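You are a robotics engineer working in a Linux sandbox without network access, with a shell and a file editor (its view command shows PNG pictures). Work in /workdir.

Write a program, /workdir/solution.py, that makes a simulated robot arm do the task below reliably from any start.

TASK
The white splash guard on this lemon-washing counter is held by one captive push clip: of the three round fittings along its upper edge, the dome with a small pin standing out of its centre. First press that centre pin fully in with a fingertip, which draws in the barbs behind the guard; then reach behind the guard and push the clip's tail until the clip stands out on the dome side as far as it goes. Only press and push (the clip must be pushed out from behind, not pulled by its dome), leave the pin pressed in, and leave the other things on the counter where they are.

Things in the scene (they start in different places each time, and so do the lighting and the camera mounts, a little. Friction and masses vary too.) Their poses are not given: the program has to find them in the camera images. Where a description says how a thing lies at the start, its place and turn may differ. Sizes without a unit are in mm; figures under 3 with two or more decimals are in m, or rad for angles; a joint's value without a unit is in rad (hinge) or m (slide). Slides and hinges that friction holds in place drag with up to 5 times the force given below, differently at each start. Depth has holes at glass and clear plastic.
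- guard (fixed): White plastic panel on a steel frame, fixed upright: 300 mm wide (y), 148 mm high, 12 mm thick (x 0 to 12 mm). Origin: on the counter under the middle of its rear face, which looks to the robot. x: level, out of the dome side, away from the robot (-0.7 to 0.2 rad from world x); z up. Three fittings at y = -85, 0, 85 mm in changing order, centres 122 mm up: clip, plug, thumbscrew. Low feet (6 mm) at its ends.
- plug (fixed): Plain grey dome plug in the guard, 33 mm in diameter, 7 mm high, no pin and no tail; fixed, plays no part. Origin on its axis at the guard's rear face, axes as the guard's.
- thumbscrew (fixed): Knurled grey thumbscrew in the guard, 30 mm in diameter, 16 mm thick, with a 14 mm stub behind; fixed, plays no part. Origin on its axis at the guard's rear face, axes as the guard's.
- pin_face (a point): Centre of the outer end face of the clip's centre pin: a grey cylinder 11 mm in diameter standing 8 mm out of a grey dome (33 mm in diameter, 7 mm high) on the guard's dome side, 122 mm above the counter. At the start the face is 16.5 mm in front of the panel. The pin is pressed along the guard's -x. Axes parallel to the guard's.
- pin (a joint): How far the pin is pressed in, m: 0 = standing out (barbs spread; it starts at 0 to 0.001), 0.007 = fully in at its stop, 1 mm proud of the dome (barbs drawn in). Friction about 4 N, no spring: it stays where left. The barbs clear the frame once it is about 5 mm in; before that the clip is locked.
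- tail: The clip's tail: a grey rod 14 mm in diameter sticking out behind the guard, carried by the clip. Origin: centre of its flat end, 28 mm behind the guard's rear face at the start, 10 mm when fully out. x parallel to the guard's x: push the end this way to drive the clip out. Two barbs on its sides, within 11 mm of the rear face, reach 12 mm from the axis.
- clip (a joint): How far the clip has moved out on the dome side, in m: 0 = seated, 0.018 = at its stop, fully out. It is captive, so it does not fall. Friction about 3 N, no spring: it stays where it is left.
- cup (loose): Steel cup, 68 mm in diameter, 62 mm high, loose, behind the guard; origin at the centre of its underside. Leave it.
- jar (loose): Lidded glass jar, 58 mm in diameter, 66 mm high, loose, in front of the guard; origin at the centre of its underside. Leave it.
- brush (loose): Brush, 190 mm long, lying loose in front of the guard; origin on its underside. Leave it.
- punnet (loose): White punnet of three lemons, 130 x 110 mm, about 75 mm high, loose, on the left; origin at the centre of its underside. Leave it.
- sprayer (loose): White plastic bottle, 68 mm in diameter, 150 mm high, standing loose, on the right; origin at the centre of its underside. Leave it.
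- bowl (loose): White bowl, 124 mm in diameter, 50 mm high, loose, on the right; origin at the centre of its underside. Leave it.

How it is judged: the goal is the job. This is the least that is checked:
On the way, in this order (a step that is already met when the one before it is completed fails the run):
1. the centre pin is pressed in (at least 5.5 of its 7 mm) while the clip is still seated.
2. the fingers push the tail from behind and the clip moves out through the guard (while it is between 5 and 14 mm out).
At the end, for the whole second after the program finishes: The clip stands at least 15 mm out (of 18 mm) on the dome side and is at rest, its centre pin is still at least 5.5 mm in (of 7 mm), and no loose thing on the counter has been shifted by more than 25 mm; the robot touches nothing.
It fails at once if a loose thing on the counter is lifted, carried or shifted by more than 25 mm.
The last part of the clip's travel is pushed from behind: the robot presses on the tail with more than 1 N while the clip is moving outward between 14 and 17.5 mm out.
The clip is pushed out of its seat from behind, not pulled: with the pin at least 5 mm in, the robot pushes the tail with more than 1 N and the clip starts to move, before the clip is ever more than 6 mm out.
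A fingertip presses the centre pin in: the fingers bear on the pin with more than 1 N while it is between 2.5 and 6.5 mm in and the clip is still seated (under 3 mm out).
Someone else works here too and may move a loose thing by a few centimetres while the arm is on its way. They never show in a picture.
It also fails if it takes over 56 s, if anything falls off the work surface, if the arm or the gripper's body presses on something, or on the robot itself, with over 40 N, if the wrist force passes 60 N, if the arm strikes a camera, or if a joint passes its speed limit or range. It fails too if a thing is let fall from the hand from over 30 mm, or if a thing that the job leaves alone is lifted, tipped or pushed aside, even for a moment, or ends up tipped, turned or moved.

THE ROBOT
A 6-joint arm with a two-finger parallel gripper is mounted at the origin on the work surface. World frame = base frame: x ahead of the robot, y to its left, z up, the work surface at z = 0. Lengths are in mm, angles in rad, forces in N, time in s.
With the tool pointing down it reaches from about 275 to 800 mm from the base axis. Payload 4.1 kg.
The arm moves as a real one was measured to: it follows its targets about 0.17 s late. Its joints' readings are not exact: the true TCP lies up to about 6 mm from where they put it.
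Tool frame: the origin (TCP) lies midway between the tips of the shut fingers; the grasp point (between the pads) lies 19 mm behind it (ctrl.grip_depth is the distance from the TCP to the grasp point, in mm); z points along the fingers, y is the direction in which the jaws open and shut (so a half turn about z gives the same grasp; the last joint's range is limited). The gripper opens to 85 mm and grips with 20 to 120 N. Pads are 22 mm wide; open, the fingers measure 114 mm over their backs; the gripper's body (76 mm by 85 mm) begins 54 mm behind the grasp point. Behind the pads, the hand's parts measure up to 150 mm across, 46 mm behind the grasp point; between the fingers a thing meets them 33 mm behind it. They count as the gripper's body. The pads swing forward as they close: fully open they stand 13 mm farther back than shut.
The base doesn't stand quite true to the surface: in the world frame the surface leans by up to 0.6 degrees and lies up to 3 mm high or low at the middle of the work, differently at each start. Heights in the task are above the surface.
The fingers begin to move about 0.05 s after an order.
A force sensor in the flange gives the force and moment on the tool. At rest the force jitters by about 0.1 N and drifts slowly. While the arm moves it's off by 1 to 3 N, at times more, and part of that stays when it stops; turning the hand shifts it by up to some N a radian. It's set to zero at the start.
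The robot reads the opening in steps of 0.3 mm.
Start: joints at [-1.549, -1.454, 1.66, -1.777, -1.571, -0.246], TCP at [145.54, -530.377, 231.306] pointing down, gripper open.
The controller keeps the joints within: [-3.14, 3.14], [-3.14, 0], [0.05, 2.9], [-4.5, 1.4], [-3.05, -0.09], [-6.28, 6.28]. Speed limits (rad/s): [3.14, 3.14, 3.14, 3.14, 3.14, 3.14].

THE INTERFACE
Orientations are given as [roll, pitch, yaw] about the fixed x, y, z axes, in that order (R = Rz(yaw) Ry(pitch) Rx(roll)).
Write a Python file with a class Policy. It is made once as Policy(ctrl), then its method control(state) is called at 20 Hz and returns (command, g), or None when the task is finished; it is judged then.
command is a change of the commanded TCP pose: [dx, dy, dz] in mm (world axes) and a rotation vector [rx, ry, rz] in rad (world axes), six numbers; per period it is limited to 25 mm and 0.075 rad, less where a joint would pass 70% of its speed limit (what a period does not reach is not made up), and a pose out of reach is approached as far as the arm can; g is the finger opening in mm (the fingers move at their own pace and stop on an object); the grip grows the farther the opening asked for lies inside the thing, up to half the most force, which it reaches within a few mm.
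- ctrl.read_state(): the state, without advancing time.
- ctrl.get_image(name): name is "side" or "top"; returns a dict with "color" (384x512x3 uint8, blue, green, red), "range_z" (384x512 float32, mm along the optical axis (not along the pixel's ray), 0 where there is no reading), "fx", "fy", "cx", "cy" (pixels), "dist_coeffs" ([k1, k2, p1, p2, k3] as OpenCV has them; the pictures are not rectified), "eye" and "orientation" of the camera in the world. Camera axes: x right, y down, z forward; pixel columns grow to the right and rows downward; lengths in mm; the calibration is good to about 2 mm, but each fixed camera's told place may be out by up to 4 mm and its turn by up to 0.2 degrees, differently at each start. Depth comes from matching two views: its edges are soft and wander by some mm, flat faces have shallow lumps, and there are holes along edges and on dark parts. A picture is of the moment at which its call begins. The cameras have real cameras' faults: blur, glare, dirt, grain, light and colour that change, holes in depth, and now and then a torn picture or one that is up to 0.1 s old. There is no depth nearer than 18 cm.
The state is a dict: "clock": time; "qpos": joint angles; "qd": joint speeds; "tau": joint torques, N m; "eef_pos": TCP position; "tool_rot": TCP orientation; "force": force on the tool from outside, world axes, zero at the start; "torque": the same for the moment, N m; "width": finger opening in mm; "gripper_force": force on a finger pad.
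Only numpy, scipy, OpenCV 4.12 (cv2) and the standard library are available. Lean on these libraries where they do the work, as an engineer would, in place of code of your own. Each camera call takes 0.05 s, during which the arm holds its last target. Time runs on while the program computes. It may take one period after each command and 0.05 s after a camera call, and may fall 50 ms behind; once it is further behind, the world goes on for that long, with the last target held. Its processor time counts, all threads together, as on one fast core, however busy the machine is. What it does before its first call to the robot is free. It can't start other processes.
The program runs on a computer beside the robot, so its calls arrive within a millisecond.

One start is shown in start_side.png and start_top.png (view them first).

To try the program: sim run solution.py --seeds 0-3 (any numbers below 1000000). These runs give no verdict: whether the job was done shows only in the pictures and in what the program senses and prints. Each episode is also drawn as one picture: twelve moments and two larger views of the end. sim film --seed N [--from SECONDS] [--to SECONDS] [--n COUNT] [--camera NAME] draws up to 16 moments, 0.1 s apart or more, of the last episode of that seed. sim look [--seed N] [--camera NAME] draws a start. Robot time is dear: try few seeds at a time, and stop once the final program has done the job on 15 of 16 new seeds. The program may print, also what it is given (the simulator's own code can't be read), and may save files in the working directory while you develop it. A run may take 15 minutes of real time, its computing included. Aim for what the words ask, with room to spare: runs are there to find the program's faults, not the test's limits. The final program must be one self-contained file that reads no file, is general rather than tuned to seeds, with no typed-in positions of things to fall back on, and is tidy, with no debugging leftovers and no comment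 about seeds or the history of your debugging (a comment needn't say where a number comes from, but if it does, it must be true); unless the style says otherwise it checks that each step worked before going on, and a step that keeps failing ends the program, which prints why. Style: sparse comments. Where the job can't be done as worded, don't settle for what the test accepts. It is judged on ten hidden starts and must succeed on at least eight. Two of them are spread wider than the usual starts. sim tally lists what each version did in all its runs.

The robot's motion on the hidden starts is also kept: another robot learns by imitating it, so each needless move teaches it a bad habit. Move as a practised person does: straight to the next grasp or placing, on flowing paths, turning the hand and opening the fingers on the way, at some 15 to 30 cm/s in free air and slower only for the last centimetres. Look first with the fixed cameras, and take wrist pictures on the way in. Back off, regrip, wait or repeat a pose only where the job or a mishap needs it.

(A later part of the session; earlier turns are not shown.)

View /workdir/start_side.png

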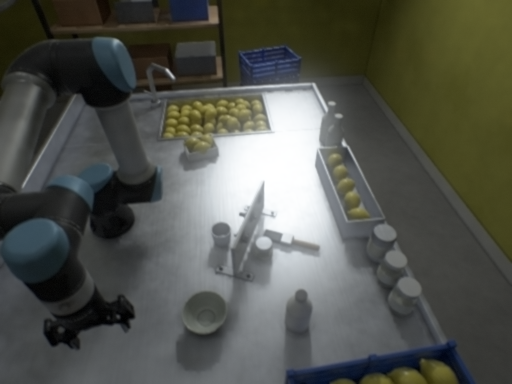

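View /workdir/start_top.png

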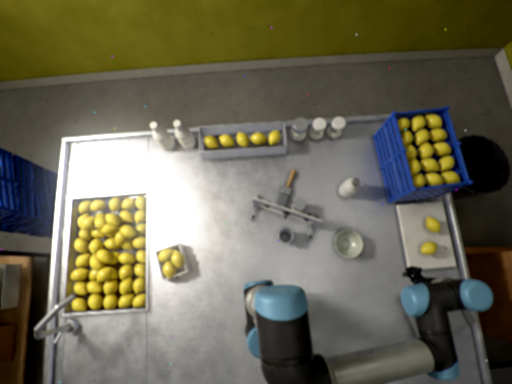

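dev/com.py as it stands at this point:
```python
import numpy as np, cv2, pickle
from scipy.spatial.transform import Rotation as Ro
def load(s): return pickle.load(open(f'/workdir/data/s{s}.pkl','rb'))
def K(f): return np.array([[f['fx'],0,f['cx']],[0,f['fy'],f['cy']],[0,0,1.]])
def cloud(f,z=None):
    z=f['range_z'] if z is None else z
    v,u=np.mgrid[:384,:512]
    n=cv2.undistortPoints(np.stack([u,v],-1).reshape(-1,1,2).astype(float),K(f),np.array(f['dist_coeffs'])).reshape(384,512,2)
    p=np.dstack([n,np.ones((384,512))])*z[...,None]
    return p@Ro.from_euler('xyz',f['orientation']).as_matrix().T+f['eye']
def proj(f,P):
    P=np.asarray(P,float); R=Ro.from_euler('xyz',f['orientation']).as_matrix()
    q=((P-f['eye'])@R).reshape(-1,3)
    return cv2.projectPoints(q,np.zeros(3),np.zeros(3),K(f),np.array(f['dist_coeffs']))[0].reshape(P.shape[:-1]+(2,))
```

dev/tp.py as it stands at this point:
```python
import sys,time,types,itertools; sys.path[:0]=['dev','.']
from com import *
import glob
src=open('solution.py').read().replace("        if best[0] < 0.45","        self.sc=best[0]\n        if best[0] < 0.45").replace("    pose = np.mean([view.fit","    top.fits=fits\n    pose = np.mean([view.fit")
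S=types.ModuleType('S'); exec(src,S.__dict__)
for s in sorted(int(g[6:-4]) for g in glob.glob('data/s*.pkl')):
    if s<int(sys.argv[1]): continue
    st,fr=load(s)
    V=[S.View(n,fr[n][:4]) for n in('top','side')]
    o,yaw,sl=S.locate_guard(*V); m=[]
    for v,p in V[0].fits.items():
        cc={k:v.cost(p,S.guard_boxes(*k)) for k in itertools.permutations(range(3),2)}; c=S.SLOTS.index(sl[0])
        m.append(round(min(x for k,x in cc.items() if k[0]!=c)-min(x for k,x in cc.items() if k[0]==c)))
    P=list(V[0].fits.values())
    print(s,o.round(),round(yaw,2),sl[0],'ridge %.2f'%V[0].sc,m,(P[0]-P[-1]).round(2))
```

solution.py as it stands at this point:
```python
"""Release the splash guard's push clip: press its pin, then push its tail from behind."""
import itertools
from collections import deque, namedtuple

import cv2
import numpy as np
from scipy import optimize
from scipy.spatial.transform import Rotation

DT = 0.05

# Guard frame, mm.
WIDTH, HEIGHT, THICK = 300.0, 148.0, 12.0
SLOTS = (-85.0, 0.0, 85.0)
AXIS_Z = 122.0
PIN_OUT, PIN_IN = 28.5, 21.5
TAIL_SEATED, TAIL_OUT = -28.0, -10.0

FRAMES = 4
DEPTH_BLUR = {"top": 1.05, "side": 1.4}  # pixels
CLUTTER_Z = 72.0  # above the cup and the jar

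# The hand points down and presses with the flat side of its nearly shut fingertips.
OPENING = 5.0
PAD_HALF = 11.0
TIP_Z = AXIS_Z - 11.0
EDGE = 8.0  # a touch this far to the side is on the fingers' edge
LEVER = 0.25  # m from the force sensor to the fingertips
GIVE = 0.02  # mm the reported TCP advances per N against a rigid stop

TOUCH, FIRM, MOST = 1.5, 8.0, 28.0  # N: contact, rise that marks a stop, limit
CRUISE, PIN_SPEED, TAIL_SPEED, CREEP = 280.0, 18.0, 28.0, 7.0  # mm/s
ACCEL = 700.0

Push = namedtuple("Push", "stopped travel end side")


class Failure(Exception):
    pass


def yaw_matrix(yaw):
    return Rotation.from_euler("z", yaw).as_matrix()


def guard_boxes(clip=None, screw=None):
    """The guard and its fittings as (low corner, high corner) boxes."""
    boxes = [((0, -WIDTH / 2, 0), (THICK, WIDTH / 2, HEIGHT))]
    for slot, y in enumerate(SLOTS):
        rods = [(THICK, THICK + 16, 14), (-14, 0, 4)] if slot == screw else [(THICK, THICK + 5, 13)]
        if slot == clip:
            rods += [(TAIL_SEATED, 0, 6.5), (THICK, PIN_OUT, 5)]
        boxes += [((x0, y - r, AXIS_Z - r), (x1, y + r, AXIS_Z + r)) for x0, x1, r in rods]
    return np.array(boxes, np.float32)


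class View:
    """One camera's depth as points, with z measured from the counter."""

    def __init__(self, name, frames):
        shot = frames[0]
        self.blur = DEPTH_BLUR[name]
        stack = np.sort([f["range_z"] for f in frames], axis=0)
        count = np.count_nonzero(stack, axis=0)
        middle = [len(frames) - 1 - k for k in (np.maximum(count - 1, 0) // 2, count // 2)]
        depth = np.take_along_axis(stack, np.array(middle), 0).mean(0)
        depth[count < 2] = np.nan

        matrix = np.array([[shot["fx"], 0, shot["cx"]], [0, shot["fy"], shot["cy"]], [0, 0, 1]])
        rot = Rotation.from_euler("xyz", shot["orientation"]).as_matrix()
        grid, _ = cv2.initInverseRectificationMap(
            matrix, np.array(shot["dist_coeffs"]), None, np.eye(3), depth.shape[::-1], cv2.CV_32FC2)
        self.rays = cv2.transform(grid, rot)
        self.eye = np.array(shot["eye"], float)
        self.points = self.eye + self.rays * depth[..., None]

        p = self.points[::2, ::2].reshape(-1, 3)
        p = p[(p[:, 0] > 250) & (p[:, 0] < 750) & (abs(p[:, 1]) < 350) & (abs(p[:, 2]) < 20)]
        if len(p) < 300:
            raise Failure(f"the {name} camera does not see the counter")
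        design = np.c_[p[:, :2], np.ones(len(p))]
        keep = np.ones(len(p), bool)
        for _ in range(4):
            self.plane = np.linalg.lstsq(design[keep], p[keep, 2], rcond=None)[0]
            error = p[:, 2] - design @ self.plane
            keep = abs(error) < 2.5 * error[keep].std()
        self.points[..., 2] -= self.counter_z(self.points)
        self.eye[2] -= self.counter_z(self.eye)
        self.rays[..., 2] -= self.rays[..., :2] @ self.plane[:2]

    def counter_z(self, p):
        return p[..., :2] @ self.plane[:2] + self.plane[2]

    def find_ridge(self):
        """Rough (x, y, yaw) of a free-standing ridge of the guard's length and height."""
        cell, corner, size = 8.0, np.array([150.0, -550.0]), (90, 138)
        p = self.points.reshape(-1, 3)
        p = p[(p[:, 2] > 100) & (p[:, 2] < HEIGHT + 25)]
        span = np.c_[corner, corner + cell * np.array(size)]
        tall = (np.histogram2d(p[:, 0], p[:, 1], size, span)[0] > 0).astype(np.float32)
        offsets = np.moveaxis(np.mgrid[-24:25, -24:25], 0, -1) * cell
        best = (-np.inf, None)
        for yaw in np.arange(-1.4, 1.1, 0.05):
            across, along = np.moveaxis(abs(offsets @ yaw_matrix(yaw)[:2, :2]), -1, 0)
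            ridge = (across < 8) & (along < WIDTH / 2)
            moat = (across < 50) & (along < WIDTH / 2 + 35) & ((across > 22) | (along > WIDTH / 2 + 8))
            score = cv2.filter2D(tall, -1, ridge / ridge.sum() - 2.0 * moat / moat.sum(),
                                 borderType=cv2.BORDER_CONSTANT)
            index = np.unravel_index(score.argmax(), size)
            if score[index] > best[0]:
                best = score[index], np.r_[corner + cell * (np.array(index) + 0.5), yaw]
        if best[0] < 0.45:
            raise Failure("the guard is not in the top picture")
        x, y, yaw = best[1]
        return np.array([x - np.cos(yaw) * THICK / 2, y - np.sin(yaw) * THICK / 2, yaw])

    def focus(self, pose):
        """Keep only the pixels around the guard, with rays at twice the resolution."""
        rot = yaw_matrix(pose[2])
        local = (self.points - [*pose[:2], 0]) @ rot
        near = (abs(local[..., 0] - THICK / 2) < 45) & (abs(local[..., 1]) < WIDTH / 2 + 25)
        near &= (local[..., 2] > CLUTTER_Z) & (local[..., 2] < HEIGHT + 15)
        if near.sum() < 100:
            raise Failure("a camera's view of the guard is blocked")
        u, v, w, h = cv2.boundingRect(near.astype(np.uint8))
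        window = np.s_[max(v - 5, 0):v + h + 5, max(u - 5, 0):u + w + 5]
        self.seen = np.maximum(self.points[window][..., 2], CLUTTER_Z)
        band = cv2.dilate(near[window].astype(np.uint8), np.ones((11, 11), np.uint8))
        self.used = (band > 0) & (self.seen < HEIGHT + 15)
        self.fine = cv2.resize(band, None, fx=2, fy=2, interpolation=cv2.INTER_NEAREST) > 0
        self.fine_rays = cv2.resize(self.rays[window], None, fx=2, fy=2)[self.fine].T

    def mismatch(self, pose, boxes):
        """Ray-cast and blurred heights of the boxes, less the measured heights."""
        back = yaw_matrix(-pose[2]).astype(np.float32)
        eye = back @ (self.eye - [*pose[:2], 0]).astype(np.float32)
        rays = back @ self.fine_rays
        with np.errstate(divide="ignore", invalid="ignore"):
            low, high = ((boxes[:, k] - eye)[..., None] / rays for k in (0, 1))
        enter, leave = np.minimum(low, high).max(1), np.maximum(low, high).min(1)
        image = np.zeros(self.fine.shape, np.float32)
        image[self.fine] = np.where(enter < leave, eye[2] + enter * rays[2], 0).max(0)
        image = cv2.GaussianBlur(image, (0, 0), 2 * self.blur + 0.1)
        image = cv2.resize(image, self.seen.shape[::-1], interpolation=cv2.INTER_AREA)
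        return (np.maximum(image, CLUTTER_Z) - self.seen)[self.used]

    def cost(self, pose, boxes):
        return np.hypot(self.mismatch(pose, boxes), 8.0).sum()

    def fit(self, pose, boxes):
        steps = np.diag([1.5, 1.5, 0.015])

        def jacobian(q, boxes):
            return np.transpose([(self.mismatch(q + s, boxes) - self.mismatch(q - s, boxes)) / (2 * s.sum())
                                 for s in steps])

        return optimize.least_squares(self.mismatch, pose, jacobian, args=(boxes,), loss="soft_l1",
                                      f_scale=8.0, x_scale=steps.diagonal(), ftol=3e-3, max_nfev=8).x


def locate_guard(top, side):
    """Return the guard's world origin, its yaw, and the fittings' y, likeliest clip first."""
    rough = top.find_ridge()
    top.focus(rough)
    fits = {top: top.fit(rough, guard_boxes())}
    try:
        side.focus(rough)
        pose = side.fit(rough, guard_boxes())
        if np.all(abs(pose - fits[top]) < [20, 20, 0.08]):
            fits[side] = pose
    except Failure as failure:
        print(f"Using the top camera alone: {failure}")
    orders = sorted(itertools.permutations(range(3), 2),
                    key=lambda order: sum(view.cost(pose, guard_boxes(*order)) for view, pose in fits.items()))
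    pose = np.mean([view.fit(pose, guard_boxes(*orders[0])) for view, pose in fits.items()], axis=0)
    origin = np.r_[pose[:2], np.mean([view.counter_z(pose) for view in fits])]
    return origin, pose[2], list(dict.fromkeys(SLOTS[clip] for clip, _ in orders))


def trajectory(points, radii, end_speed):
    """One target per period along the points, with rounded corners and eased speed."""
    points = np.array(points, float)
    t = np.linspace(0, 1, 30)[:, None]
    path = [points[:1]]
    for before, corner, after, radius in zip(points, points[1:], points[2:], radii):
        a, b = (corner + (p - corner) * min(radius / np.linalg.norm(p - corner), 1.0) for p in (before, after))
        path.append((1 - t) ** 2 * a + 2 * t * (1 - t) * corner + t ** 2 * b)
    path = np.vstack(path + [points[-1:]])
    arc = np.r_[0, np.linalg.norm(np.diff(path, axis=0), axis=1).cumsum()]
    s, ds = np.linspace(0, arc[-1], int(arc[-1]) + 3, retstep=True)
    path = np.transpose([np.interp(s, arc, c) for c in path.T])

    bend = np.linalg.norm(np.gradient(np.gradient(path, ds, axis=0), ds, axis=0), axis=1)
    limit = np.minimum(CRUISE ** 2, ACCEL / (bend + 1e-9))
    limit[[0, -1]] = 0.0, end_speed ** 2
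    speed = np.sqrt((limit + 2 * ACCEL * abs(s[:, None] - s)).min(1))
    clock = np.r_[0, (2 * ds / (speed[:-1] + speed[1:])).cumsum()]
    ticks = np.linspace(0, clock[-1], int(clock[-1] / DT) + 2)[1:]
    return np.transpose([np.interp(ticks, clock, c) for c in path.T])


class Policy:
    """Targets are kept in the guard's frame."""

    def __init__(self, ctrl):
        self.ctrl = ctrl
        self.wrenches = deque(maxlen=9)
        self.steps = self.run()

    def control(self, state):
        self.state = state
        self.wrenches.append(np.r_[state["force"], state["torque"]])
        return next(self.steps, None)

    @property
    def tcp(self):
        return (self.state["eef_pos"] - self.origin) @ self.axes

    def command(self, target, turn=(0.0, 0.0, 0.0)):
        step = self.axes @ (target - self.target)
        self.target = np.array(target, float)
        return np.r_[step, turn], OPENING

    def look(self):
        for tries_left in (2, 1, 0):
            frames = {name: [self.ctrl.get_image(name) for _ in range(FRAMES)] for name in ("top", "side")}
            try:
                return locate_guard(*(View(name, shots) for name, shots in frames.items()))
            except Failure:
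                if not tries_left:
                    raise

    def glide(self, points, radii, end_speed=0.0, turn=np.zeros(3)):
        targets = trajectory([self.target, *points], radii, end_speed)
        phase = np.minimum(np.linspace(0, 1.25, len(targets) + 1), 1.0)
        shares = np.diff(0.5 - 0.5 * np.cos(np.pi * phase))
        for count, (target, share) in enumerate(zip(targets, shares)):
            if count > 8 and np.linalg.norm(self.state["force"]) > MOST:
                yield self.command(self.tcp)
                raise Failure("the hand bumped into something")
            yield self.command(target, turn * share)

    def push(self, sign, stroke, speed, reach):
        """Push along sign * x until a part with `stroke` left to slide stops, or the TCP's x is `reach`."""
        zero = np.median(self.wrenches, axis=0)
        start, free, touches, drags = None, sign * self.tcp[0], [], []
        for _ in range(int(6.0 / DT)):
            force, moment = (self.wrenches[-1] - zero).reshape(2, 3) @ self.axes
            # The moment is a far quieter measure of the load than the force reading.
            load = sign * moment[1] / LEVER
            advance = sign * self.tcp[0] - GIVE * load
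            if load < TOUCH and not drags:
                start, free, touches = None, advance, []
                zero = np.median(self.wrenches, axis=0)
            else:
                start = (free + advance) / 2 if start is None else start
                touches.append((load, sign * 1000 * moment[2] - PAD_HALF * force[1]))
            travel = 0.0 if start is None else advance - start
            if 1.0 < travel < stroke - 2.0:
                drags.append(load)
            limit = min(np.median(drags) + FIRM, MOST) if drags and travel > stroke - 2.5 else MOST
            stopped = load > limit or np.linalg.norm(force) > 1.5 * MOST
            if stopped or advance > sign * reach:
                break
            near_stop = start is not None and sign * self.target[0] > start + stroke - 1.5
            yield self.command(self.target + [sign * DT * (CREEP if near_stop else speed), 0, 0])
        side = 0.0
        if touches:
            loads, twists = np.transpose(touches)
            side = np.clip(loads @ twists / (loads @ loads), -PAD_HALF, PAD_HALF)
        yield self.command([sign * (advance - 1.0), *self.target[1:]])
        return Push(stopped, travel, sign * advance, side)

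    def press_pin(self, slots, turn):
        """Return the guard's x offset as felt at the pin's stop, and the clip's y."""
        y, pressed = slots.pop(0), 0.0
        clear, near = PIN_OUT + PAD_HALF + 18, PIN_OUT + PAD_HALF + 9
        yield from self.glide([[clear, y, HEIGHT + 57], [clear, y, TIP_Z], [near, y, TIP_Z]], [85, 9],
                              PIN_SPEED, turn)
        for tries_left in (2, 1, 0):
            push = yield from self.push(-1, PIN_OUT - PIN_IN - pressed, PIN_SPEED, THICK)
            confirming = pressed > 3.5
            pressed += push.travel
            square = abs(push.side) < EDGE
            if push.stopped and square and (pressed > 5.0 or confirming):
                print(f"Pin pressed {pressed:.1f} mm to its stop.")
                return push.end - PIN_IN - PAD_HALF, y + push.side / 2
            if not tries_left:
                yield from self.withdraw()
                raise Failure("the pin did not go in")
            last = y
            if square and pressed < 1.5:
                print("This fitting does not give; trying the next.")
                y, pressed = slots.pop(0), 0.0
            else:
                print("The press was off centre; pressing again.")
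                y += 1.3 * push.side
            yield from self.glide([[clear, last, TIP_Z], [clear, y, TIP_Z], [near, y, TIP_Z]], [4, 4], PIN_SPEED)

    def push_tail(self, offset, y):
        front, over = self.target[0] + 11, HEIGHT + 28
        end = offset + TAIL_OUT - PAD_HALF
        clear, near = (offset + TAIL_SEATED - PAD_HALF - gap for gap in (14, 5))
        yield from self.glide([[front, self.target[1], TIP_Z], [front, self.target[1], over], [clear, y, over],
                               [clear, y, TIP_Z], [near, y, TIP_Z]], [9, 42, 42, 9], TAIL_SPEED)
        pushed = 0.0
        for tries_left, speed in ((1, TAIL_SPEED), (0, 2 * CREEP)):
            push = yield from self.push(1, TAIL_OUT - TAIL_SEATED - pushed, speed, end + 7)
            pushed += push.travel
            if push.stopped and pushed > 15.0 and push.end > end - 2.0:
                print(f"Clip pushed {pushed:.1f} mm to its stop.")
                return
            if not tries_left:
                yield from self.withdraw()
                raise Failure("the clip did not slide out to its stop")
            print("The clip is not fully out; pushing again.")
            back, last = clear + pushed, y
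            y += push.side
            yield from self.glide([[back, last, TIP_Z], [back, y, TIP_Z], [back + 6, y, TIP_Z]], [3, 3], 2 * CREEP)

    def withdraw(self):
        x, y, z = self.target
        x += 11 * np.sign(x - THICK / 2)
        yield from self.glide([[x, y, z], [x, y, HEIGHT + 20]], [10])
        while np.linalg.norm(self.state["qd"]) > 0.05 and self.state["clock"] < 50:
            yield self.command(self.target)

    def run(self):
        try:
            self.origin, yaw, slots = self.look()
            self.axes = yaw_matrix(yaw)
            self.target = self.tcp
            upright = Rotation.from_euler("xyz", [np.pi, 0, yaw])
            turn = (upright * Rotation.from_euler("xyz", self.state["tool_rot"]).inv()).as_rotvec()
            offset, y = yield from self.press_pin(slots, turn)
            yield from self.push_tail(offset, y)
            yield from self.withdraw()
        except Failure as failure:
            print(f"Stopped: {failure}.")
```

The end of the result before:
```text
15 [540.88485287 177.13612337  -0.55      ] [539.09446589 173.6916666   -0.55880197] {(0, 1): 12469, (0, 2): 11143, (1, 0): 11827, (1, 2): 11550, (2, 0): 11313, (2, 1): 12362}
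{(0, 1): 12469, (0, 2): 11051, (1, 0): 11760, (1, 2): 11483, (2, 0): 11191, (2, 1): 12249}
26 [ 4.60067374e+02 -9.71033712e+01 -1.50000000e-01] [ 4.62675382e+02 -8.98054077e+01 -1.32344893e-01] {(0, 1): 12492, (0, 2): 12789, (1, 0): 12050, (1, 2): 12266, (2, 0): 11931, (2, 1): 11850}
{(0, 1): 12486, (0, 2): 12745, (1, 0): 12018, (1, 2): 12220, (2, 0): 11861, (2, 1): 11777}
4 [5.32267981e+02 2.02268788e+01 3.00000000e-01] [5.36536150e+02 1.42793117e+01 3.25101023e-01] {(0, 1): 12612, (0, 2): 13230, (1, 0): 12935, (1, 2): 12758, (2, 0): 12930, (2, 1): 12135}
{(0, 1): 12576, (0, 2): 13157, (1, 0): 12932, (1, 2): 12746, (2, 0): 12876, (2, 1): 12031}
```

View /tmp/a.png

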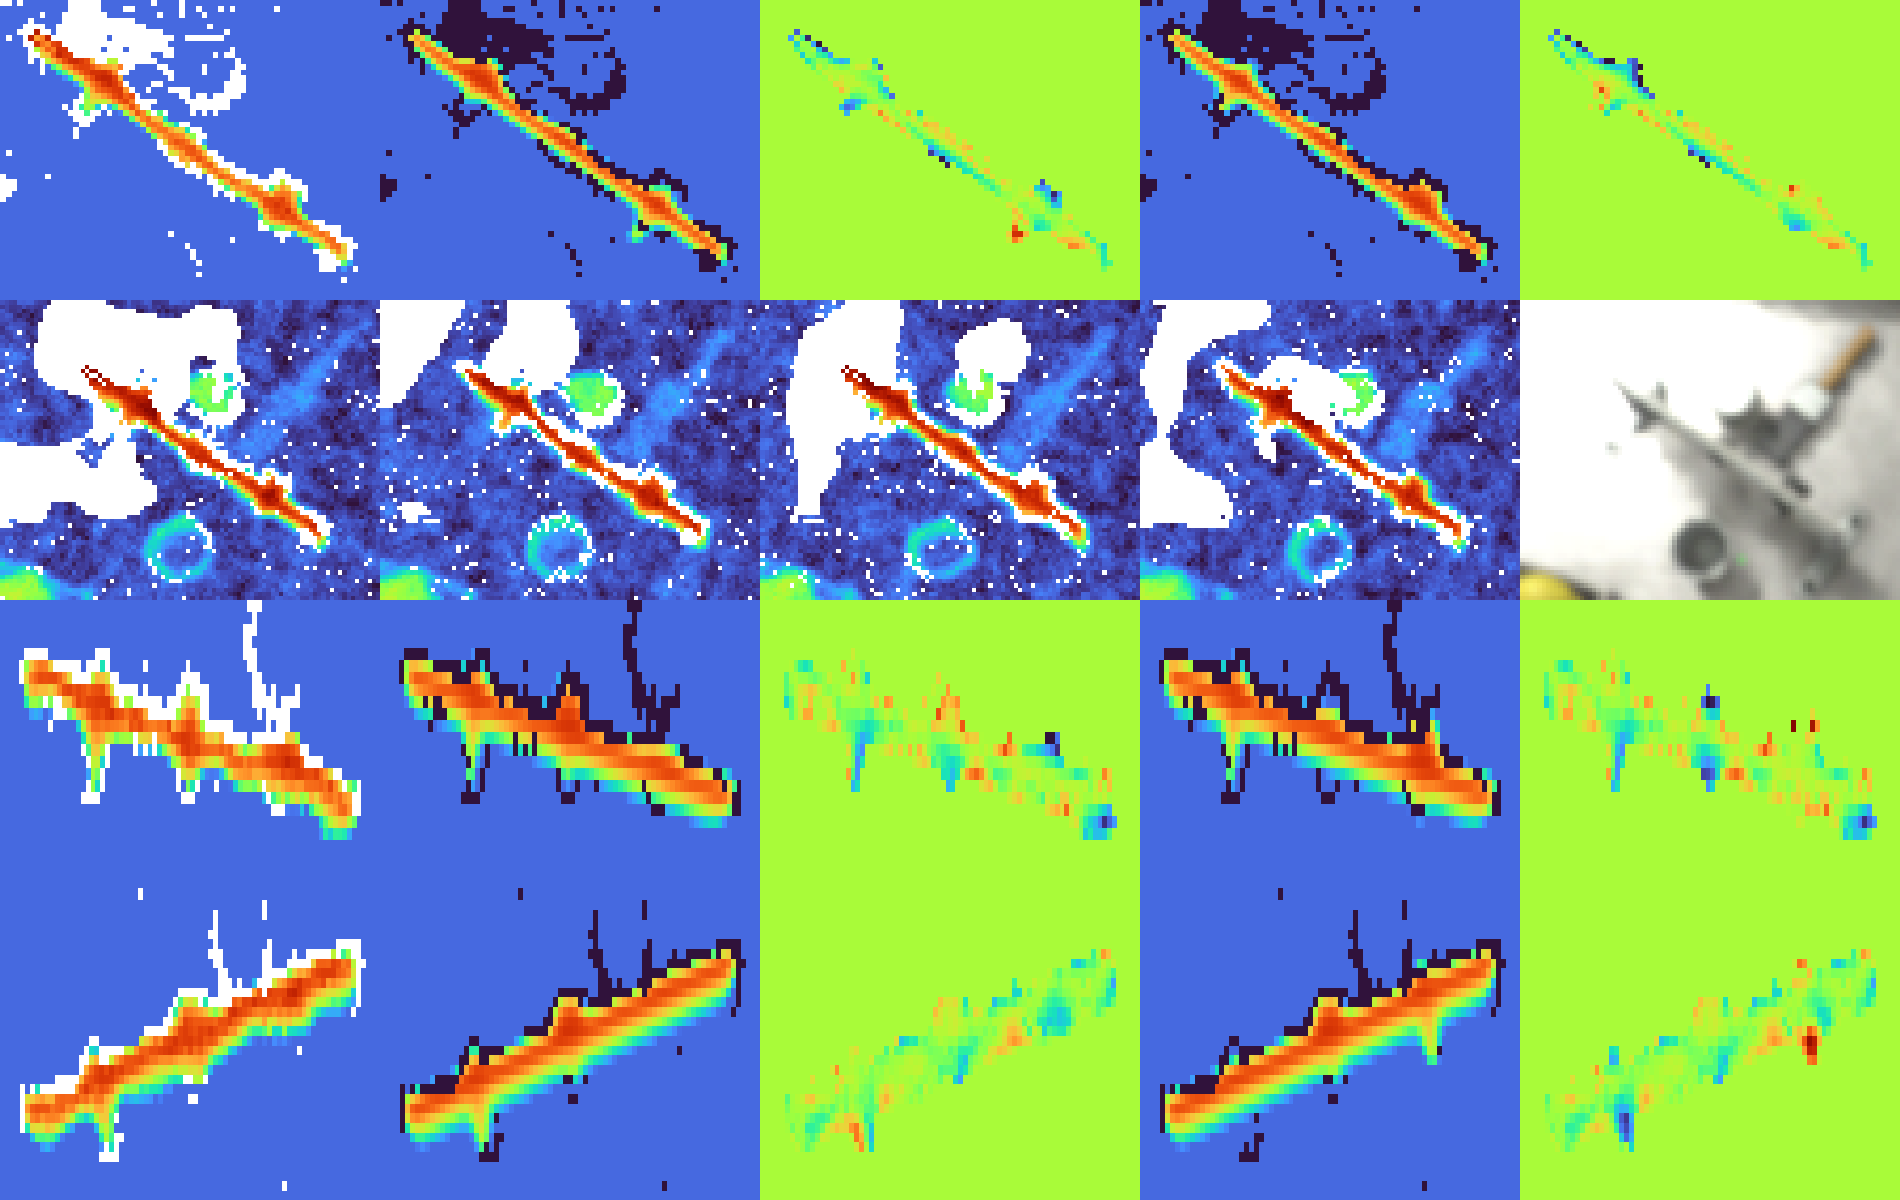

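```bash
cd /workdir; cat > dev/tm.py <<'E'
import sys,types,itertools,glob; sys.path[:0]=['dev','.']
from com import *
from multiprocessing import Pool
cv2.setNumThreads(1)
base=open('solution.py').read().replace("    pose = np.mean([view.fit","    top.fits=fits\n    pose = np.mean([view.fit")
truth={0:2,1:2,2:1,3:0,4:2,5:0,6:2,7:1,8:2,9:2,10:2,11:0,12:2,13:0,14:1,15:2,20:2,21:0,22:2,23:0,24:0,25:1,26:2,27:0}
c1=("count < 2","count < 1")
dome=("rods += [(TAIL_SEATED, 0, 6.5), (THICK, PIN_OUT, 5)]","rods += [(TAIL_SEATED, 0, 6.5), (THICK, PIN_OUT, 5), (THICK, THICK + 8, 11), (-8, 0, 9)]")
dome2=("rods += [(TAIL_SEATED, 0, 6.5), (THICK, PIN_OUT, 5)]","rods += [(TAIL_SEATED, 0, 7), (THICK, PIN_OUT, 5.5), (THICK, THICK + 8, 12)]")
scr=("(THICK, THICK + 16, 14), (-14, 0, 4)","(THICK, THICK + 16, 13), (-14, 0, 4)")
low=("CLUTTER_Z = 72.0","CLUTTER_Z = 60.0")
V={'base':[],'c1':[c1],'c1 dome':[c1,dome],'c1 dome2':[c1,dome2],'c1 dome scr':[c1,dome,scr],'c1 dome2 scr':[c1,dome2,scr],'c1 dome scr low':[c1,dome,scr,low],'dome scr':[dome,scr]}
def go(name):
    src=base
    for a,b in V[name]: assert a in src; src=src.replace(a,b)
    S=types.ModuleType('S'); exec(src,S.__dict__); M=[]; D=[]; C=0
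    for s,c in truth.items():
        st,fr=load(s); W=[S.View(n,fr[n][:4]) for n in('top','side')]; S.locate_guard(*W)
        cc={k:np.array([v.cost(p,S.guard_boxes(*k)) for v,p in W[0].fits.items()]) for k in itertools.permutations(range(3),2)}
        f=lambda g: min(g(x) for k,x in cc.items() if k[0]!=c)-min(g(x) for k,x in cc.items() if k[0]==c)
        M.append([f(sum),f(lambda x:x[0]),f(lambda x:x[1])]); C+=min(map(sum,cc.values()))-8*sum(v.used.sum() for v in W)
    return name,round(C/24),np.sort(np.round(M).astype(int),0)[:4].T.tolist(),np.median(M,0).round()
for r in Pool(4).map(go,V): print(*r)
E
OPENBLAS_NUM_THREADS=1 python3 dev/tm.py
```

```text
base 3504 [[684, 930, 1020, 1070], [-169, 199, 478, 584], [87, 273, 287, 302]] [1640.  703.  775.]
c1 4509 [[924, 1126, 1196, 1437], [40, 236, 453, 531], [89, 345, 358, 577]] [1871.  797. 1007.]
c1 dome 4432 [[884, 1239, 1308, 1461], [42, 231, 419, 529], [119, 359, 360, 570]] [2031.  802. 1019.]
c1 dome2 4518 [[969, 1276, 1301, 1442], [114, 228, 420, 561], [128, 394, 419, 601]] [1977.  820. 1011.]
c1 dome scr 4412 [[905, 1216, 1247, 1461], [101, 253, 419, 529], [119, 360, 390, 545]] [1922.  782. 1029.]
c1 dome2 scr 4497 [[989, 1209, 1285, 1442], [173, 250, 420, 561], [128, 419, 425, 575]] [1958.  794. 1026.]
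c1 dome scr low 5586 [[1316, 1476, 1589, 1895], [378, 464, 671, 764], [87, 506, 540, 615]] [2582. 1081. 1384.]
dome scr 3410 [[696, 1018, 1066, 1128], [-60, 179, 477, 558], [101, 254, 301, 337]] [1698.  721.  834.]
```

```bash
cd /workdir; python3 - <<'E'
s=open('solution.py').read()
for a,b in [("count < 2","count == 0"),
("rods += [(TAIL_SEATED, 0, 6.5), (THICK, PIN_OUT, 5)]","rods += [(TAIL_SEATED, 0, 6.5), (-8, 0, 9), (THICK, THICK + 8, 11), (THICK, PIN_OUT, 5)]"),
("(THICK, THICK + 16, 14)","(THICK, THICK + 16, 13)"),
("CLUTTER_Z = 72.0  # above the cup and the jar","CLUTTER_Z = 60.0  # lower heights are ignored when fitting the guard"),
("FRAMES = 4","FRAMES = 5"),
("        stack = np.sort(","        # Median of each pixel's valid readings; holes (0) sort first.\n        stack = np.sort("),
("        p = self.points[::2, ::2]","        # Fit the counter's plane.\n        p = self.points[::2, ::2]")]:
    assert a in s; s=s.replace(a,b)
open('solution.py','w').write(s)
E
python3 dev/tp.py 0; cat solution.py | sed -n '1,45p;150,400p'; sim run solution.py --seeds 100-107
```

```text
0 [482. -54.   2.] -0.81 85.0 ridge 0.91 [1112, 1094] [6.02 3.22 0.01]
1 [518.   8.  -3.] -0.68 85.0 ridge 0.97 [942, 1383] [-1.850e+00  1.002e+01  1.000e-02]
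2 [546. -68.  -2.] -0.14 0.0 ridge 0.92 [977, 3042] [2.08 1.83 0.  ]
3 [513. -65.  -4.] -0.47 -85.0 ridge 0.94 [1451, 1619] [-1.35 -6.89  0.02]
4 [536.  12.   1.] 0.34 85.0 ridge 0.92 [764, 1731] [ 1.79  0.69 -0.03]
5 [ 591. -208.   -3.] -0.21 -85.0 ridge 0.93 [671, 2427] [ 2.73  2.78 -0.01]
6 [513.  66.   3.] -0.22 85.0 ridge 0.89 [1475, 1810] [-0.99 -2.78  0.02]
7 [ 545. -130.   -0.] -0.28 0.0 ridge 0.93 [988, 2365] [ 1.56 -6.37 -0.01]
8 [543.  40.   0.] -0.52 85.0 ridge 0.95 [884, 1011] [2.43 1.96 0.01]
9 [506.  96.  -7.] -0.74 85.0 ridge 0.85 [1665, 615] [10.28 -7.15 -0.  ]
10 [505.  62.   4.] -0.54 85.0 ridge 0.94 [1449, 1040] [ 1.51 -9.17 -0.  ]
11 [528.  54.  -1.] -0.94 -85.0 ridge 0.87 [1313, 87] [-3.64  2.45  0.01]
12 [451.   4.   2.] -0.44 85.0 ridge 0.93 [1504, 1132] [ 5.98 -0.94  0.  ]
13 [558.  -4.   1.] -0.23 -85.0 ridge 0.93 [1072, 1928] [9.41 2.67 0.  ]
14 [548.  46.   2.] -0.08 0.0 ridge 0.97 [1160, 2042] [ 0.27  7.07 -0.01]
15 [537. 172.  -0.] -0.57 85.0 ridge 0.91 [378, 506] [ 2.27 -0.14  0.02]
20 [500. -16.   0.] -0.42 85.0 ridge 0.92 [1091, 720] [-1.98 -3.64 -0.  ]
21 [586.  31.  -1.] -0.62 -85.0 ridge 0.96 [1048, 540] [ 9.11  7.1  -0.01]
22 [472.  49.  -5.] -0.22 85.0 ridge 0.96 [1360, 898] [ 4.91 -1.01 -0.01]
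23 [566.   1.   1.] -0.75 -85.0 ridge 0.96 [1060, 1385] [ 8.72  0.74 -0.01]
24 [551. -89.  -3.] -0.3 -85.0 ridge 0.93 [1123, 1513] [-1.000e+00  1.071e+01 -1.000e-02]
25 [500.  49.   1.] -0.39 0.0 ridge 0.95 [982, 1241] [-3.81 -0.98  0.  ]
26 [462. -91.  -5.] -0.13 85.0 ridge 0.95 [464, 1935] [ 0.27  7.07 -0.01]
27 [519. -56.   5.] -0.35 -85.0 ridge 0.94 [1397, 1632] [ 7.25 -4.02 -0.  ]
"""Release the splash guard's push clip: press its pin, then push its tail from behind."""
import itertools
from collections import deque, namedtuple

import cv2
import numpy as np
from scipy import optimize
from scipy.spatial.transform import Rotation

DT = 0.05

# Guard frame, mm.
WIDTH, HEIGHT, THICK = 300.0, 148.0, 12.0
SLOTS = (-85.0, 0.0, 85.0)
AXIS_Z = 122.0
PIN_OUT, PIN_IN = 28.5, 21.5
TAIL_SEATED, TAIL_OUT = -28.0, -10.0

FRAMES = 5
DEPTH_BLUR = {"top": 1.05, "side": 1.4}  # pixels
CLUTTER_Z = 60.0  # lower heights are ignored when fitting the guard

# The hand points down and presses with the flat side of its nearly shut fingertips.
OPENING = 5.0
PAD_HALF = 11.0
TIP_Z = AXIS_Z - 11.0
EDGE = 8.0  # a touch this far to the side is on the fingers' edge
LEVER = 0.25  # m from the force sensor to the fingertips
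GIVE = 0.02  # mm the reported TCP advances per N against a rigid stop

TOUCH, FIRM, MOST = 1.5, 8.0, 28.0  # N: contact, rise that marks a stop, limit
CRUISE, PIN_SPEED, TAIL_SPEED, CREEP = 280.0, 18.0, 28.0, 7.0  # mm/s
ACCEL = 700.0

Push = namedtuple("Push", "stopped travel end side")


class Failure(Exception):
    pass


def yaw_matrix(yaw):
    return Rotation.from_euler("z", yaw).as_matrix()


        return np.hypot(self.mismatch(pose, boxes), 8.0).sum()

    def fit(self, pose, boxes):
        steps = np.diag([1.5, 1.5, 0.015])

        def jacobian(q, boxes):
            return np.transpose([(self.mismatch(q + s, boxes) - self.mismatch(q - s, boxes)) / (2 * s.sum())
                                 for s in steps])

        return optimize.least_squares(self.mismatch, pose, jacobian, args=(boxes,), loss="soft_l1",
                                      f_scale=8.0, x_scale=steps.diagonal(), ftol=3e-3, max_nfev=8).x


def locate_guard(top, side):
    """Return the guard's world origin, its yaw, and the fittings' y, likeliest clip first."""
    rough = top.find_ridge()
    top.focus(rough)
    fits = {top: top.fit(rough, guard_boxes())}
    try:
        side.focus(rough)
        pose = side.fit(rough, guard_boxes())
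        if np.all(abs(pose - fits[top]) < [20, 20, 0.08]):
            fits[side] = pose
    except Failure as failure:
        print(f"Using the top camera alone: {failure}")
    orders = sorted(itertools.permutations(range(3), 2),
                    key=lambda order: sum(view.cost(pose, guard_boxes(*order)) for view, pose in fits.items()))
    pose = np.mean([view.fit(pose, guard_boxes(*orders[0])) for view, pose in fits.items()], axis=0)
    origin = np.r_[pose[:2], np.mean([view.counter_z(pose) for view in fits])]
    return origin, pose[2], list(dict.fromkeys(SLOTS[clip] for clip, _ in orders))


def trajectory(points, radii, end_speed):
    """One target per period along the points, with rounded corners and eased speed."""
    points = np.array(points, float)
    t = np.linspace(0, 1, 30)[:, None]
    path = [points[:1]]
    for before, corner, after, radius in zip(points, points[1:], points[2:], radii):
        a, b = (corner + (p - corner) * min(radius / np.linalg.norm(p - corner), 1.0) for p in (before, after))
        path.append((1 - t) ** 2 * a + 2 * t * (1 - t) * corner + t ** 2 * b)
    path = np.vstack(path + [points[-1:]])
    arc = np.r_[0, np.linalg.norm(np.diff(path, axis=0), axis=1).cumsum()]
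    s, ds = np.linspace(0, arc[-1], int(arc[-1]) + 3, retstep=True)
    path = np.transpose([np.interp(s, arc, c) for c in path.T])

    bend = np.linalg.norm(np.gradient(np.gradient(path, ds, axis=0), ds, axis=0), axis=1)
    limit = np.minimum(CRUISE ** 2, ACCEL / (bend + 1e-9))
    limit[[0, -1]] = 0.0, end_speed ** 2
    speed = np.sqrt((limit + 2 * ACCEL * abs(s[:, None] - s)).min(1))
    clock = np.r_[0, (2 * ds / (speed[:-1] + speed[1:])).cumsum()]
    ticks = np.linspace(0, clock[-1], int(clock[-1] / DT) + 2)[1:]
    return np.transpose([np.interp(ticks, clock, c) for c in path.T])


class Policy:
    """Targets are kept in the guard's frame."""

    def __init__(self, ctrl):
        self.ctrl = ctrl
        self.wrenches = deque(maxlen=9)
        self.steps = self.run()

    def control(self, state):
        self.state = state
        self.wrenches.append(np.r_[state["force"], state["torque"]])
        return next(self.steps, None)

    @property
    def tcp(self):
        return (self.state["eef_pos"] - self.origin) @ self.axes

    def command(self, target, turn=(0.0, 0.0, 0.0)):
        step = self.axes @ (target - self.target)
        self.target = np.array(target, float)
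        return np.r_[step, turn], OPENING

    def look(self):
        for tries_left in (2, 1, 0):
            frames = {name: [self.ctrl.get_image(name) for _ in range(FRAMES)] for name in ("top", "side")}
            try:
                return locate_guard(*(View(name, shots) for name, shots in frames.items()))
            except Failure:
                if not tries_left:
                    raise

    def glide(self, points, radii, end_speed=0.0, turn=np.zeros(3)):
        targets = trajectory([self.target, *points], radii, end_speed)
        phase = np.minimum(np.linspace(0, 1.25, len(targets) + 1), 1.0)
        shares = np.diff(0.5 - 0.5 * np.cos(np.pi * phase))
        for count, (target, share) in enumerate(zip(targets, shares)):
            if count > 8 and np.linalg.norm(self.state["force"]) > MOST:
                yield self.command(self.tcp)
                raise Failure("the hand bumped into something")
            yield self.command(target, turn * share)

    def push(self, sign, stroke, speed, reach):
        """Push along sign * x until a part with `stroke` left to slide stops, or the TCP's x is `reach`."""
        zero = np.median(self.wrenches, axis=0)
        start, free, touches, drags = None, sign * self.tcp[0], [], []
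        for _ in range(int(6.0 / DT)):
            force, moment = (self.wrenches[-1] - zero).reshape(2, 3) @ self.axes
            # The moment is a far quieter measure of the load than the force reading.
            load = sign * moment[1] / LEVER
            advance = sign * self.tcp[0] - GIVE * load
            if load < TOUCH and not drags:
                start, free, touches = None, advance, []
                zero = np.median(self.wrenches, axis=0)
            else:
                start = (free + advance) / 2 if start is None else start
                touches.append((load, sign * 1000 * moment[2] - PAD_HALF * force[1]))
            travel = 0.0 if start is None else advance - start
            if 1.0 < travel < stroke - 2.0:
                drags.append(load)
            limit = min(np.median(drags) + FIRM, MOST) if drags and travel > stroke - 2.5 else MOST
            stopped = load > limit or np.linalg.norm(force) > 1.5 * MOST
            if stopped or advance > sign * reach:
                break
            near_stop = start is not None and sign * self.target[0] > start + stroke - 1.5
            yield self.command(self.target + [sign * DT * (CREEP if near_stop else speed), 0, 0])
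        side = 0.0
        if touches:
            loads, twists = np.transpose(touches)
            side = np.clip(loads @ twists / (loads @ loads), -PAD_HALF, PAD_HALF)
        yield self.command([sign * (advance - 1.0), *self.target[1:]])
        return Push(stopped, travel, sign * advance, side)

    def press_pin(self, slots, turn):
        """Return the guard's x offset as felt at the pin's stop, and the clip's y."""
        y, pressed = slots.pop(0), 0.0
        clear, near = PIN_OUT + PAD_HALF + 18, PIN_OUT + PAD_HALF + 9
        yield from self.glide([[clear, y, HEIGHT + 57], [clear, y, TIP_Z], [near, y, TIP_Z]], [85, 9],
                              PIN_SPEED, turn)
        for tries_left in (2, 1, 0):
            push = yield from self.push(-1, PIN_OUT - PIN_IN - pressed, PIN_SPEED, THICK)
            confirming = pressed > 3.5
            pressed += push.travel
            square = abs(push.side) < EDGE
            if push.stopped and square and (pressed > 5.0 or confirming):
                print(f"Pin pressed {pressed:.1f} mm to its stop.")
                return push.end - PIN_IN - PAD_HALF, y + push.side / 2
            if not tries_left:
                yield from self.withdraw()
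                raise Failure("the pin did not go in")
            last = y
            if square and pressed < 1.5:
                print("This fitting does not give; trying the next.")
                y, pressed = slots.pop(0), 0.0
            else:
                print("The press was off centre; pressing again.")
                y += 1.3 * push.side
            yield from self.glide([[clear, last, TIP_Z], [clear, y, TIP_Z], [near, y, TIP_Z]], [4, 4], PIN_SPEED)

    def push_tail(self, offset, y):
        front, over = self.target[0] + 11, HEIGHT + 28
        end = offset + TAIL_OUT - PAD_HALF
        clear, near = (offset + TAIL_SEATED - PAD_HALF - gap for gap in (14, 5))
        yield from self.glide([[front, self.target[1], TIP_Z], [front, self.target[1], over], [clear, y, over],
                               [clear, y, TIP_Z], [near, y, TIP_Z]], [9, 42, 42, 9], TAIL_SPEED)
        pushed = 0.0
        for tries_left, speed in ((1, TAIL_SPEED), (0, 2 * CREEP)):
            push = yield from self.push(1, TAIL_OUT - TAIL_SEATED - pushed, speed, end + 7)
            pushed += push.travel
            if push.stopped and pushed > 15.0 and push.end > end - 2.0:
                print(f"Clip pushed {pushed:.1f} mm to its stop.")
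                return
            if not tries_left:
                yield from self.withdraw()
                raise Failure("the clip did not slide out to its stop")
            print("The clip is not fully out; pushing again.")
            back, last = clear + pushed, y
            y += push.side
            yield from self.glide([[back, last, TIP_Z], [back, y, TIP_Z], [back + 6, y, TIP_Z]], [3, 3], 2 * CREEP)

    def withdraw(self):
        x, y, z = self.target
        x += 11 * np.sign(x - THICK / 2)
        yield from self.glide([[x, y, z], [x, y, HEIGHT + 20]], [10])
        while np.linalg.norm(self.state["qd"]) > 0.05 and self.state["clock"] < 50:
            yield self.command(self.target)

    def run(self):
        try:
            self.origin, yaw, slots = self.look()
            self.axes = yaw_matrix(yaw)
            self.target = self.tcp
            upright = Rotation.from_euler("xyz", [np.pi, 0, yaw])
            turn = (upright * Rotation.from_euler("xyz", self.state["tool_rot"]).inv()).as_rotvec()
            offset, y = yield from self.press_pin(slots, turn)
            yield from self.push_tail(offset, y)
            yield from self.withdraw()
        except Failure as failure:
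            print(f"Stopped: {failure}.")
seed 100: ran (11.31 s, 0.71 s of it while the program computed)
  peaks (forces smoothed over 0.04 s; joint_speed as a share of its limit): {'wrist_N': 22.19, 'joint_speed': 0.19}
  printed:
    Pin pressed 6.3 mm to its stop.
    Clip pushed 18.8 mm to its stop.
seed 101: ran (10.99 s, 0.84 s of it while the program computed)
  peaks (forces smoothed over 0.04 s; joint_speed as a share of its limit): {'wrist_N': 19.09, 'joint_speed': 0.22}
  printed:
    Pin pressed 6.6 mm to its stop.
    Clip pushed 18.7 mm to its stop.
seed 102: ran (11.02 s, 0.88 s of it while the program computed)
  peaks (forces smoothed over 0.04 s; joint_speed as a share of its limit): {'wrist_N': 30.05, 'joint_speed': 0.19}
  printed:
    Pin pressed 7.0 mm to its stop.
    Clip pushed 18.6 mm to its stop.
seed 103: ran (10.98 s, 0.83 s of it while the program computed)
  peaks (forces smoothed over 0.04 s; joint_speed as a share of its limit): {'wrist_N': 28.89, 'joint_speed': 0.21}
  printed:
    Pin pressed 6.0 mm to its stop.
    Clip pushed 18.6 mm to its stop.
seed 104: ran (10.36 s, 0.76 s of it while the program computed)
  peaks (forces smoothed over 0.04 s; joint_speed as a share of its limit): {'wrist_N': 26.17, 'joint_speed': 0.18}
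  printed:
    Pin pressed 7.4 mm to its stop.
    Clip pushed 18.6 mm to its stop.
seed 105: ran (11.56 s, 0.66 s of it while the program computed)
  peaks (forces smoothed over 0.04 s; joint_speed as a share of its limit): {'wrist_N': 25.74, 'joint_speed': 0.23}
  printed:
    Pin pressed 6.9 mm to its stop.
    Clip pushed 18.7 mm to its stop.
seed 106: ran (10.8 s, 0.4 s of it while the program computed)
  peaks (forces smoothed over 0.04 s; joint_speed as a share of its limit): {'wrist_N': 26.73, 'joint_speed': 0.19}
  printed:
    Pin pressed 6.8 mm to its stop.
    Clip pushed 18.6 mm to its stop.
seed 107: ran (10.7 s, 0.7 s of it while the program computed)
  peaks (forces smoothed over 0.04 s; joint_speed as a share of its limit): {'wrist_N': 27.07, 'joint_speed': 0.18}
  printed:
    Pin pressed 6.0 mm to its stop.
    Clip pushed 18.7 mm to its stop.
seed 100 drawn, picture: /workdir/pics/film_48_100.png
seed 101 drawn, picture: /workdir/pics/film_48_101.png
seed 102 drawn, picture: /workdir/pics/film_48_102.png
seed 103 drawn, picture: /workdir/pics/film_48_103.png
seed 104 drawn, picture: /workdir/pics/film_48_104.png
seed 105 drawn, picture: /workdir/pics/film_48_105.png
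seed 106 drawn, picture: /workdir/pics/film_48_106.png
seed 107 drawn, picture: /workdir/pics/film_48_107.png
8 run
```

```bash
cd /workdir; sim run solution.py --seeds 108-115 | sed 's/(forces smoothed.*limit)//'; sim tally solution.py; cp $(ls pics/film_*_112.png) /tmp/f.png
```

View /tmp/f.png

```text
seed 108: ran (10.97 s, 0.62 s of it while the program computed)
  peaks : {'wrist_N': 29.47, 'joint_speed': 0.22}
  printed:
    Pin pressed 6.3 mm to its stop.
    Clip pushed 18.6 mm to its stop.
seed 109: ran (11.04 s, 0.59 s of it while the program computed)
  peaks : {'wrist_N': 27.93, 'joint_speed': 0.22}
  printed:
    Pin pressed 6.2 mm to its stop.
    Clip pushed 18.6 mm to its stop.
seed 110: ran (10.82 s, 0.92 s of it while the program computed)
  peaks : {'wrist_N': 28.91, 'joint_speed': 0.18}
  printed:
    Pin pressed 7.3 mm to its stop.
    Clip pushed 18.6 mm to its stop.
seed 111: ran (11.13 s, 0.63 s of it while the program computed)
  peaks : {'wrist_N': 19.32, 'joint_speed': 0.19}
  printed:
    Pin pressed 7.2 mm to its stop.
    Clip pushed 18.8 mm to its stop.
seed 112: ran (11.57 s, 0.52 s of it while the program computed)
  peaks : {'wrist_N': 27.01, 'joint_speed': 0.21}
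  printed:
    Pin pressed 6.6 mm to its stop.
    Clip pushed 18.8 mm to its stop.
seed 113: ran (11.62 s, 0.82 s of it while the program computed)
  peaks : {'wrist_N': 24.26, 'joint_speed': 0.19}
  printed:
    Pin pressed 6.5 mm to its stop.
    Clip pushed 18.8 mm to its stop.
seed 114: ran (10.79 s, 0.39 s of it while the program computed)
  peaks : {'wrist_N': 26.47, 'joint_speed': 0.2}
  printed:
    Pin pressed 7.2 mm to its stop.
    Clip pushed 18.7 mm to its stop.
seed 115: ran (10.4 s, 0.4 s of it while the program computed)
  peaks : {'wrist_N': 24.79, 'joint_speed': 0.21}
  printed:
    Pin pressed 7.1 mm to its stop.
    Clip pushed 18.7 mm to its stop.
seed 108 drawn, picture: /workdir/pics/film_56_108.png
seed 109 drawn, picture: /workdir/pics/film_56_109.png
seed 110 drawn, picture: /workdir/pics/film_56_110.png
seed 111 drawn, picture: /workdir/pics/film_56_111.png
seed 112 drawn, picture: /workdir/pics/film_56_112.png
seed 113 drawn, picture: /workdir/pics/film_56_113.png
seed 114 drawn, picture: /workdir/pics/film_56_114.png
seed 115 drawn, picture: /workdir/pics/film_56_115.png
8 run
versions 1-3: 21 runs
version 4, dev/t.py: 1 runs, on seeds 10; peak wrist force 18 N, highest fall 0 mm, largest shift of a thing to be left alone 0 mm
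version 5, dev/t.py: 2 runs, on seeds 10; peak wrist force 16 N, highest fall 0 mm, largest shift of a thing to be left alone 0 mm
version 6, dev/t.py: 1 runs, on seeds 10; peak wrist force 56 N, highest fall 0 mm, largest shift of a thing to be left alone 0 mm
version 7, dev/t.py: 1 runs, on seeds 10; peak wrist force 40 N, highest fall 0 mm, largest shift of a thing to be left alone 0 mm
version 8, dev/t.py: 1 runs, on seeds 10; peak wrist force 42 N, highest fall 0 mm, largest shift of a thing to be left alone 0 mm
version 9, dev/t.py: 1 runs, on seeds 10; peak wrist force 56 N, highest fall 0 mm, largest shift of a thing to be left alone 0 mm
version 10, dev/t.py: 1 runs, on seeds 10; peak wrist force 34 N, highest fall 0 mm, largest shift of a thing to be left alone 0 mm
version 11, dev/t.py: 1 runs, on seeds 10; peak wrist force 33 N, highest fall 0 mm, largest shift of a thing to be left alone 0 mm
version 12, dev/t.py: 1 runs, on seeds 10; peak wrist force 46 N, highest fall 0 mm, largest shift of a thing to be left alone 0 mm
version 13, dev/t.py: 8 runs, on seeds 20-27; peak wrist force 29 N, highest fall 0 mm, largest shift of a thing to be left alone 0 mm
version 14, dev/t.py: 1 runs, on seeds 2; peak wrist force 21 N, highest fall 0 mm, largest shift of a thing to be left alone 0 mm
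version 15, solution.py as it stands: 16 runs, on seeds 100-115; peak wrist force 30 N, highest fall 0 mm, largest shift of a thing to be left alone 0 mm
```

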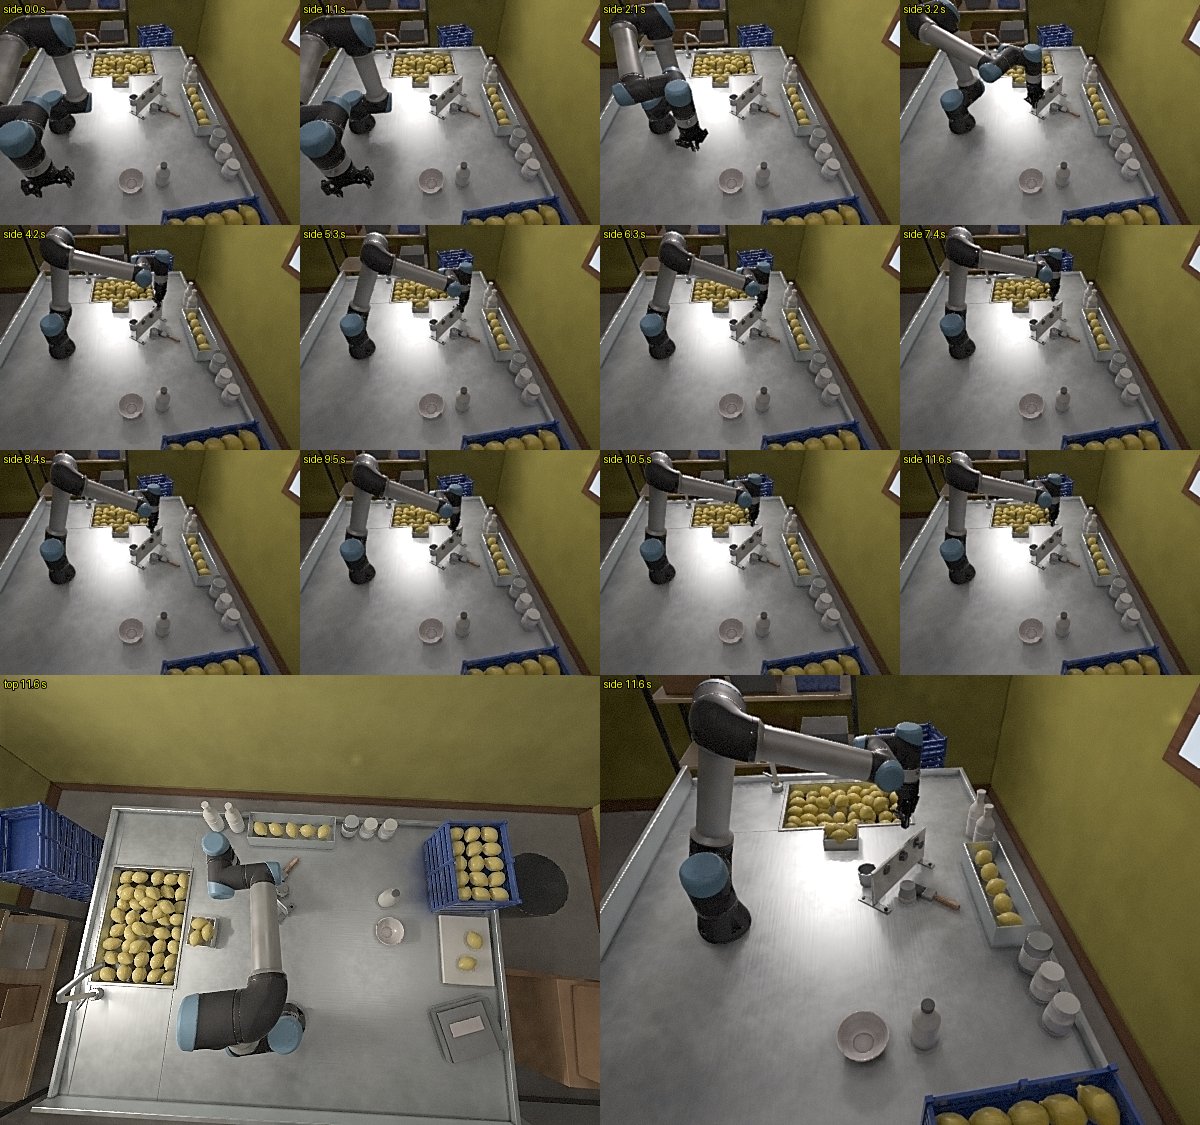

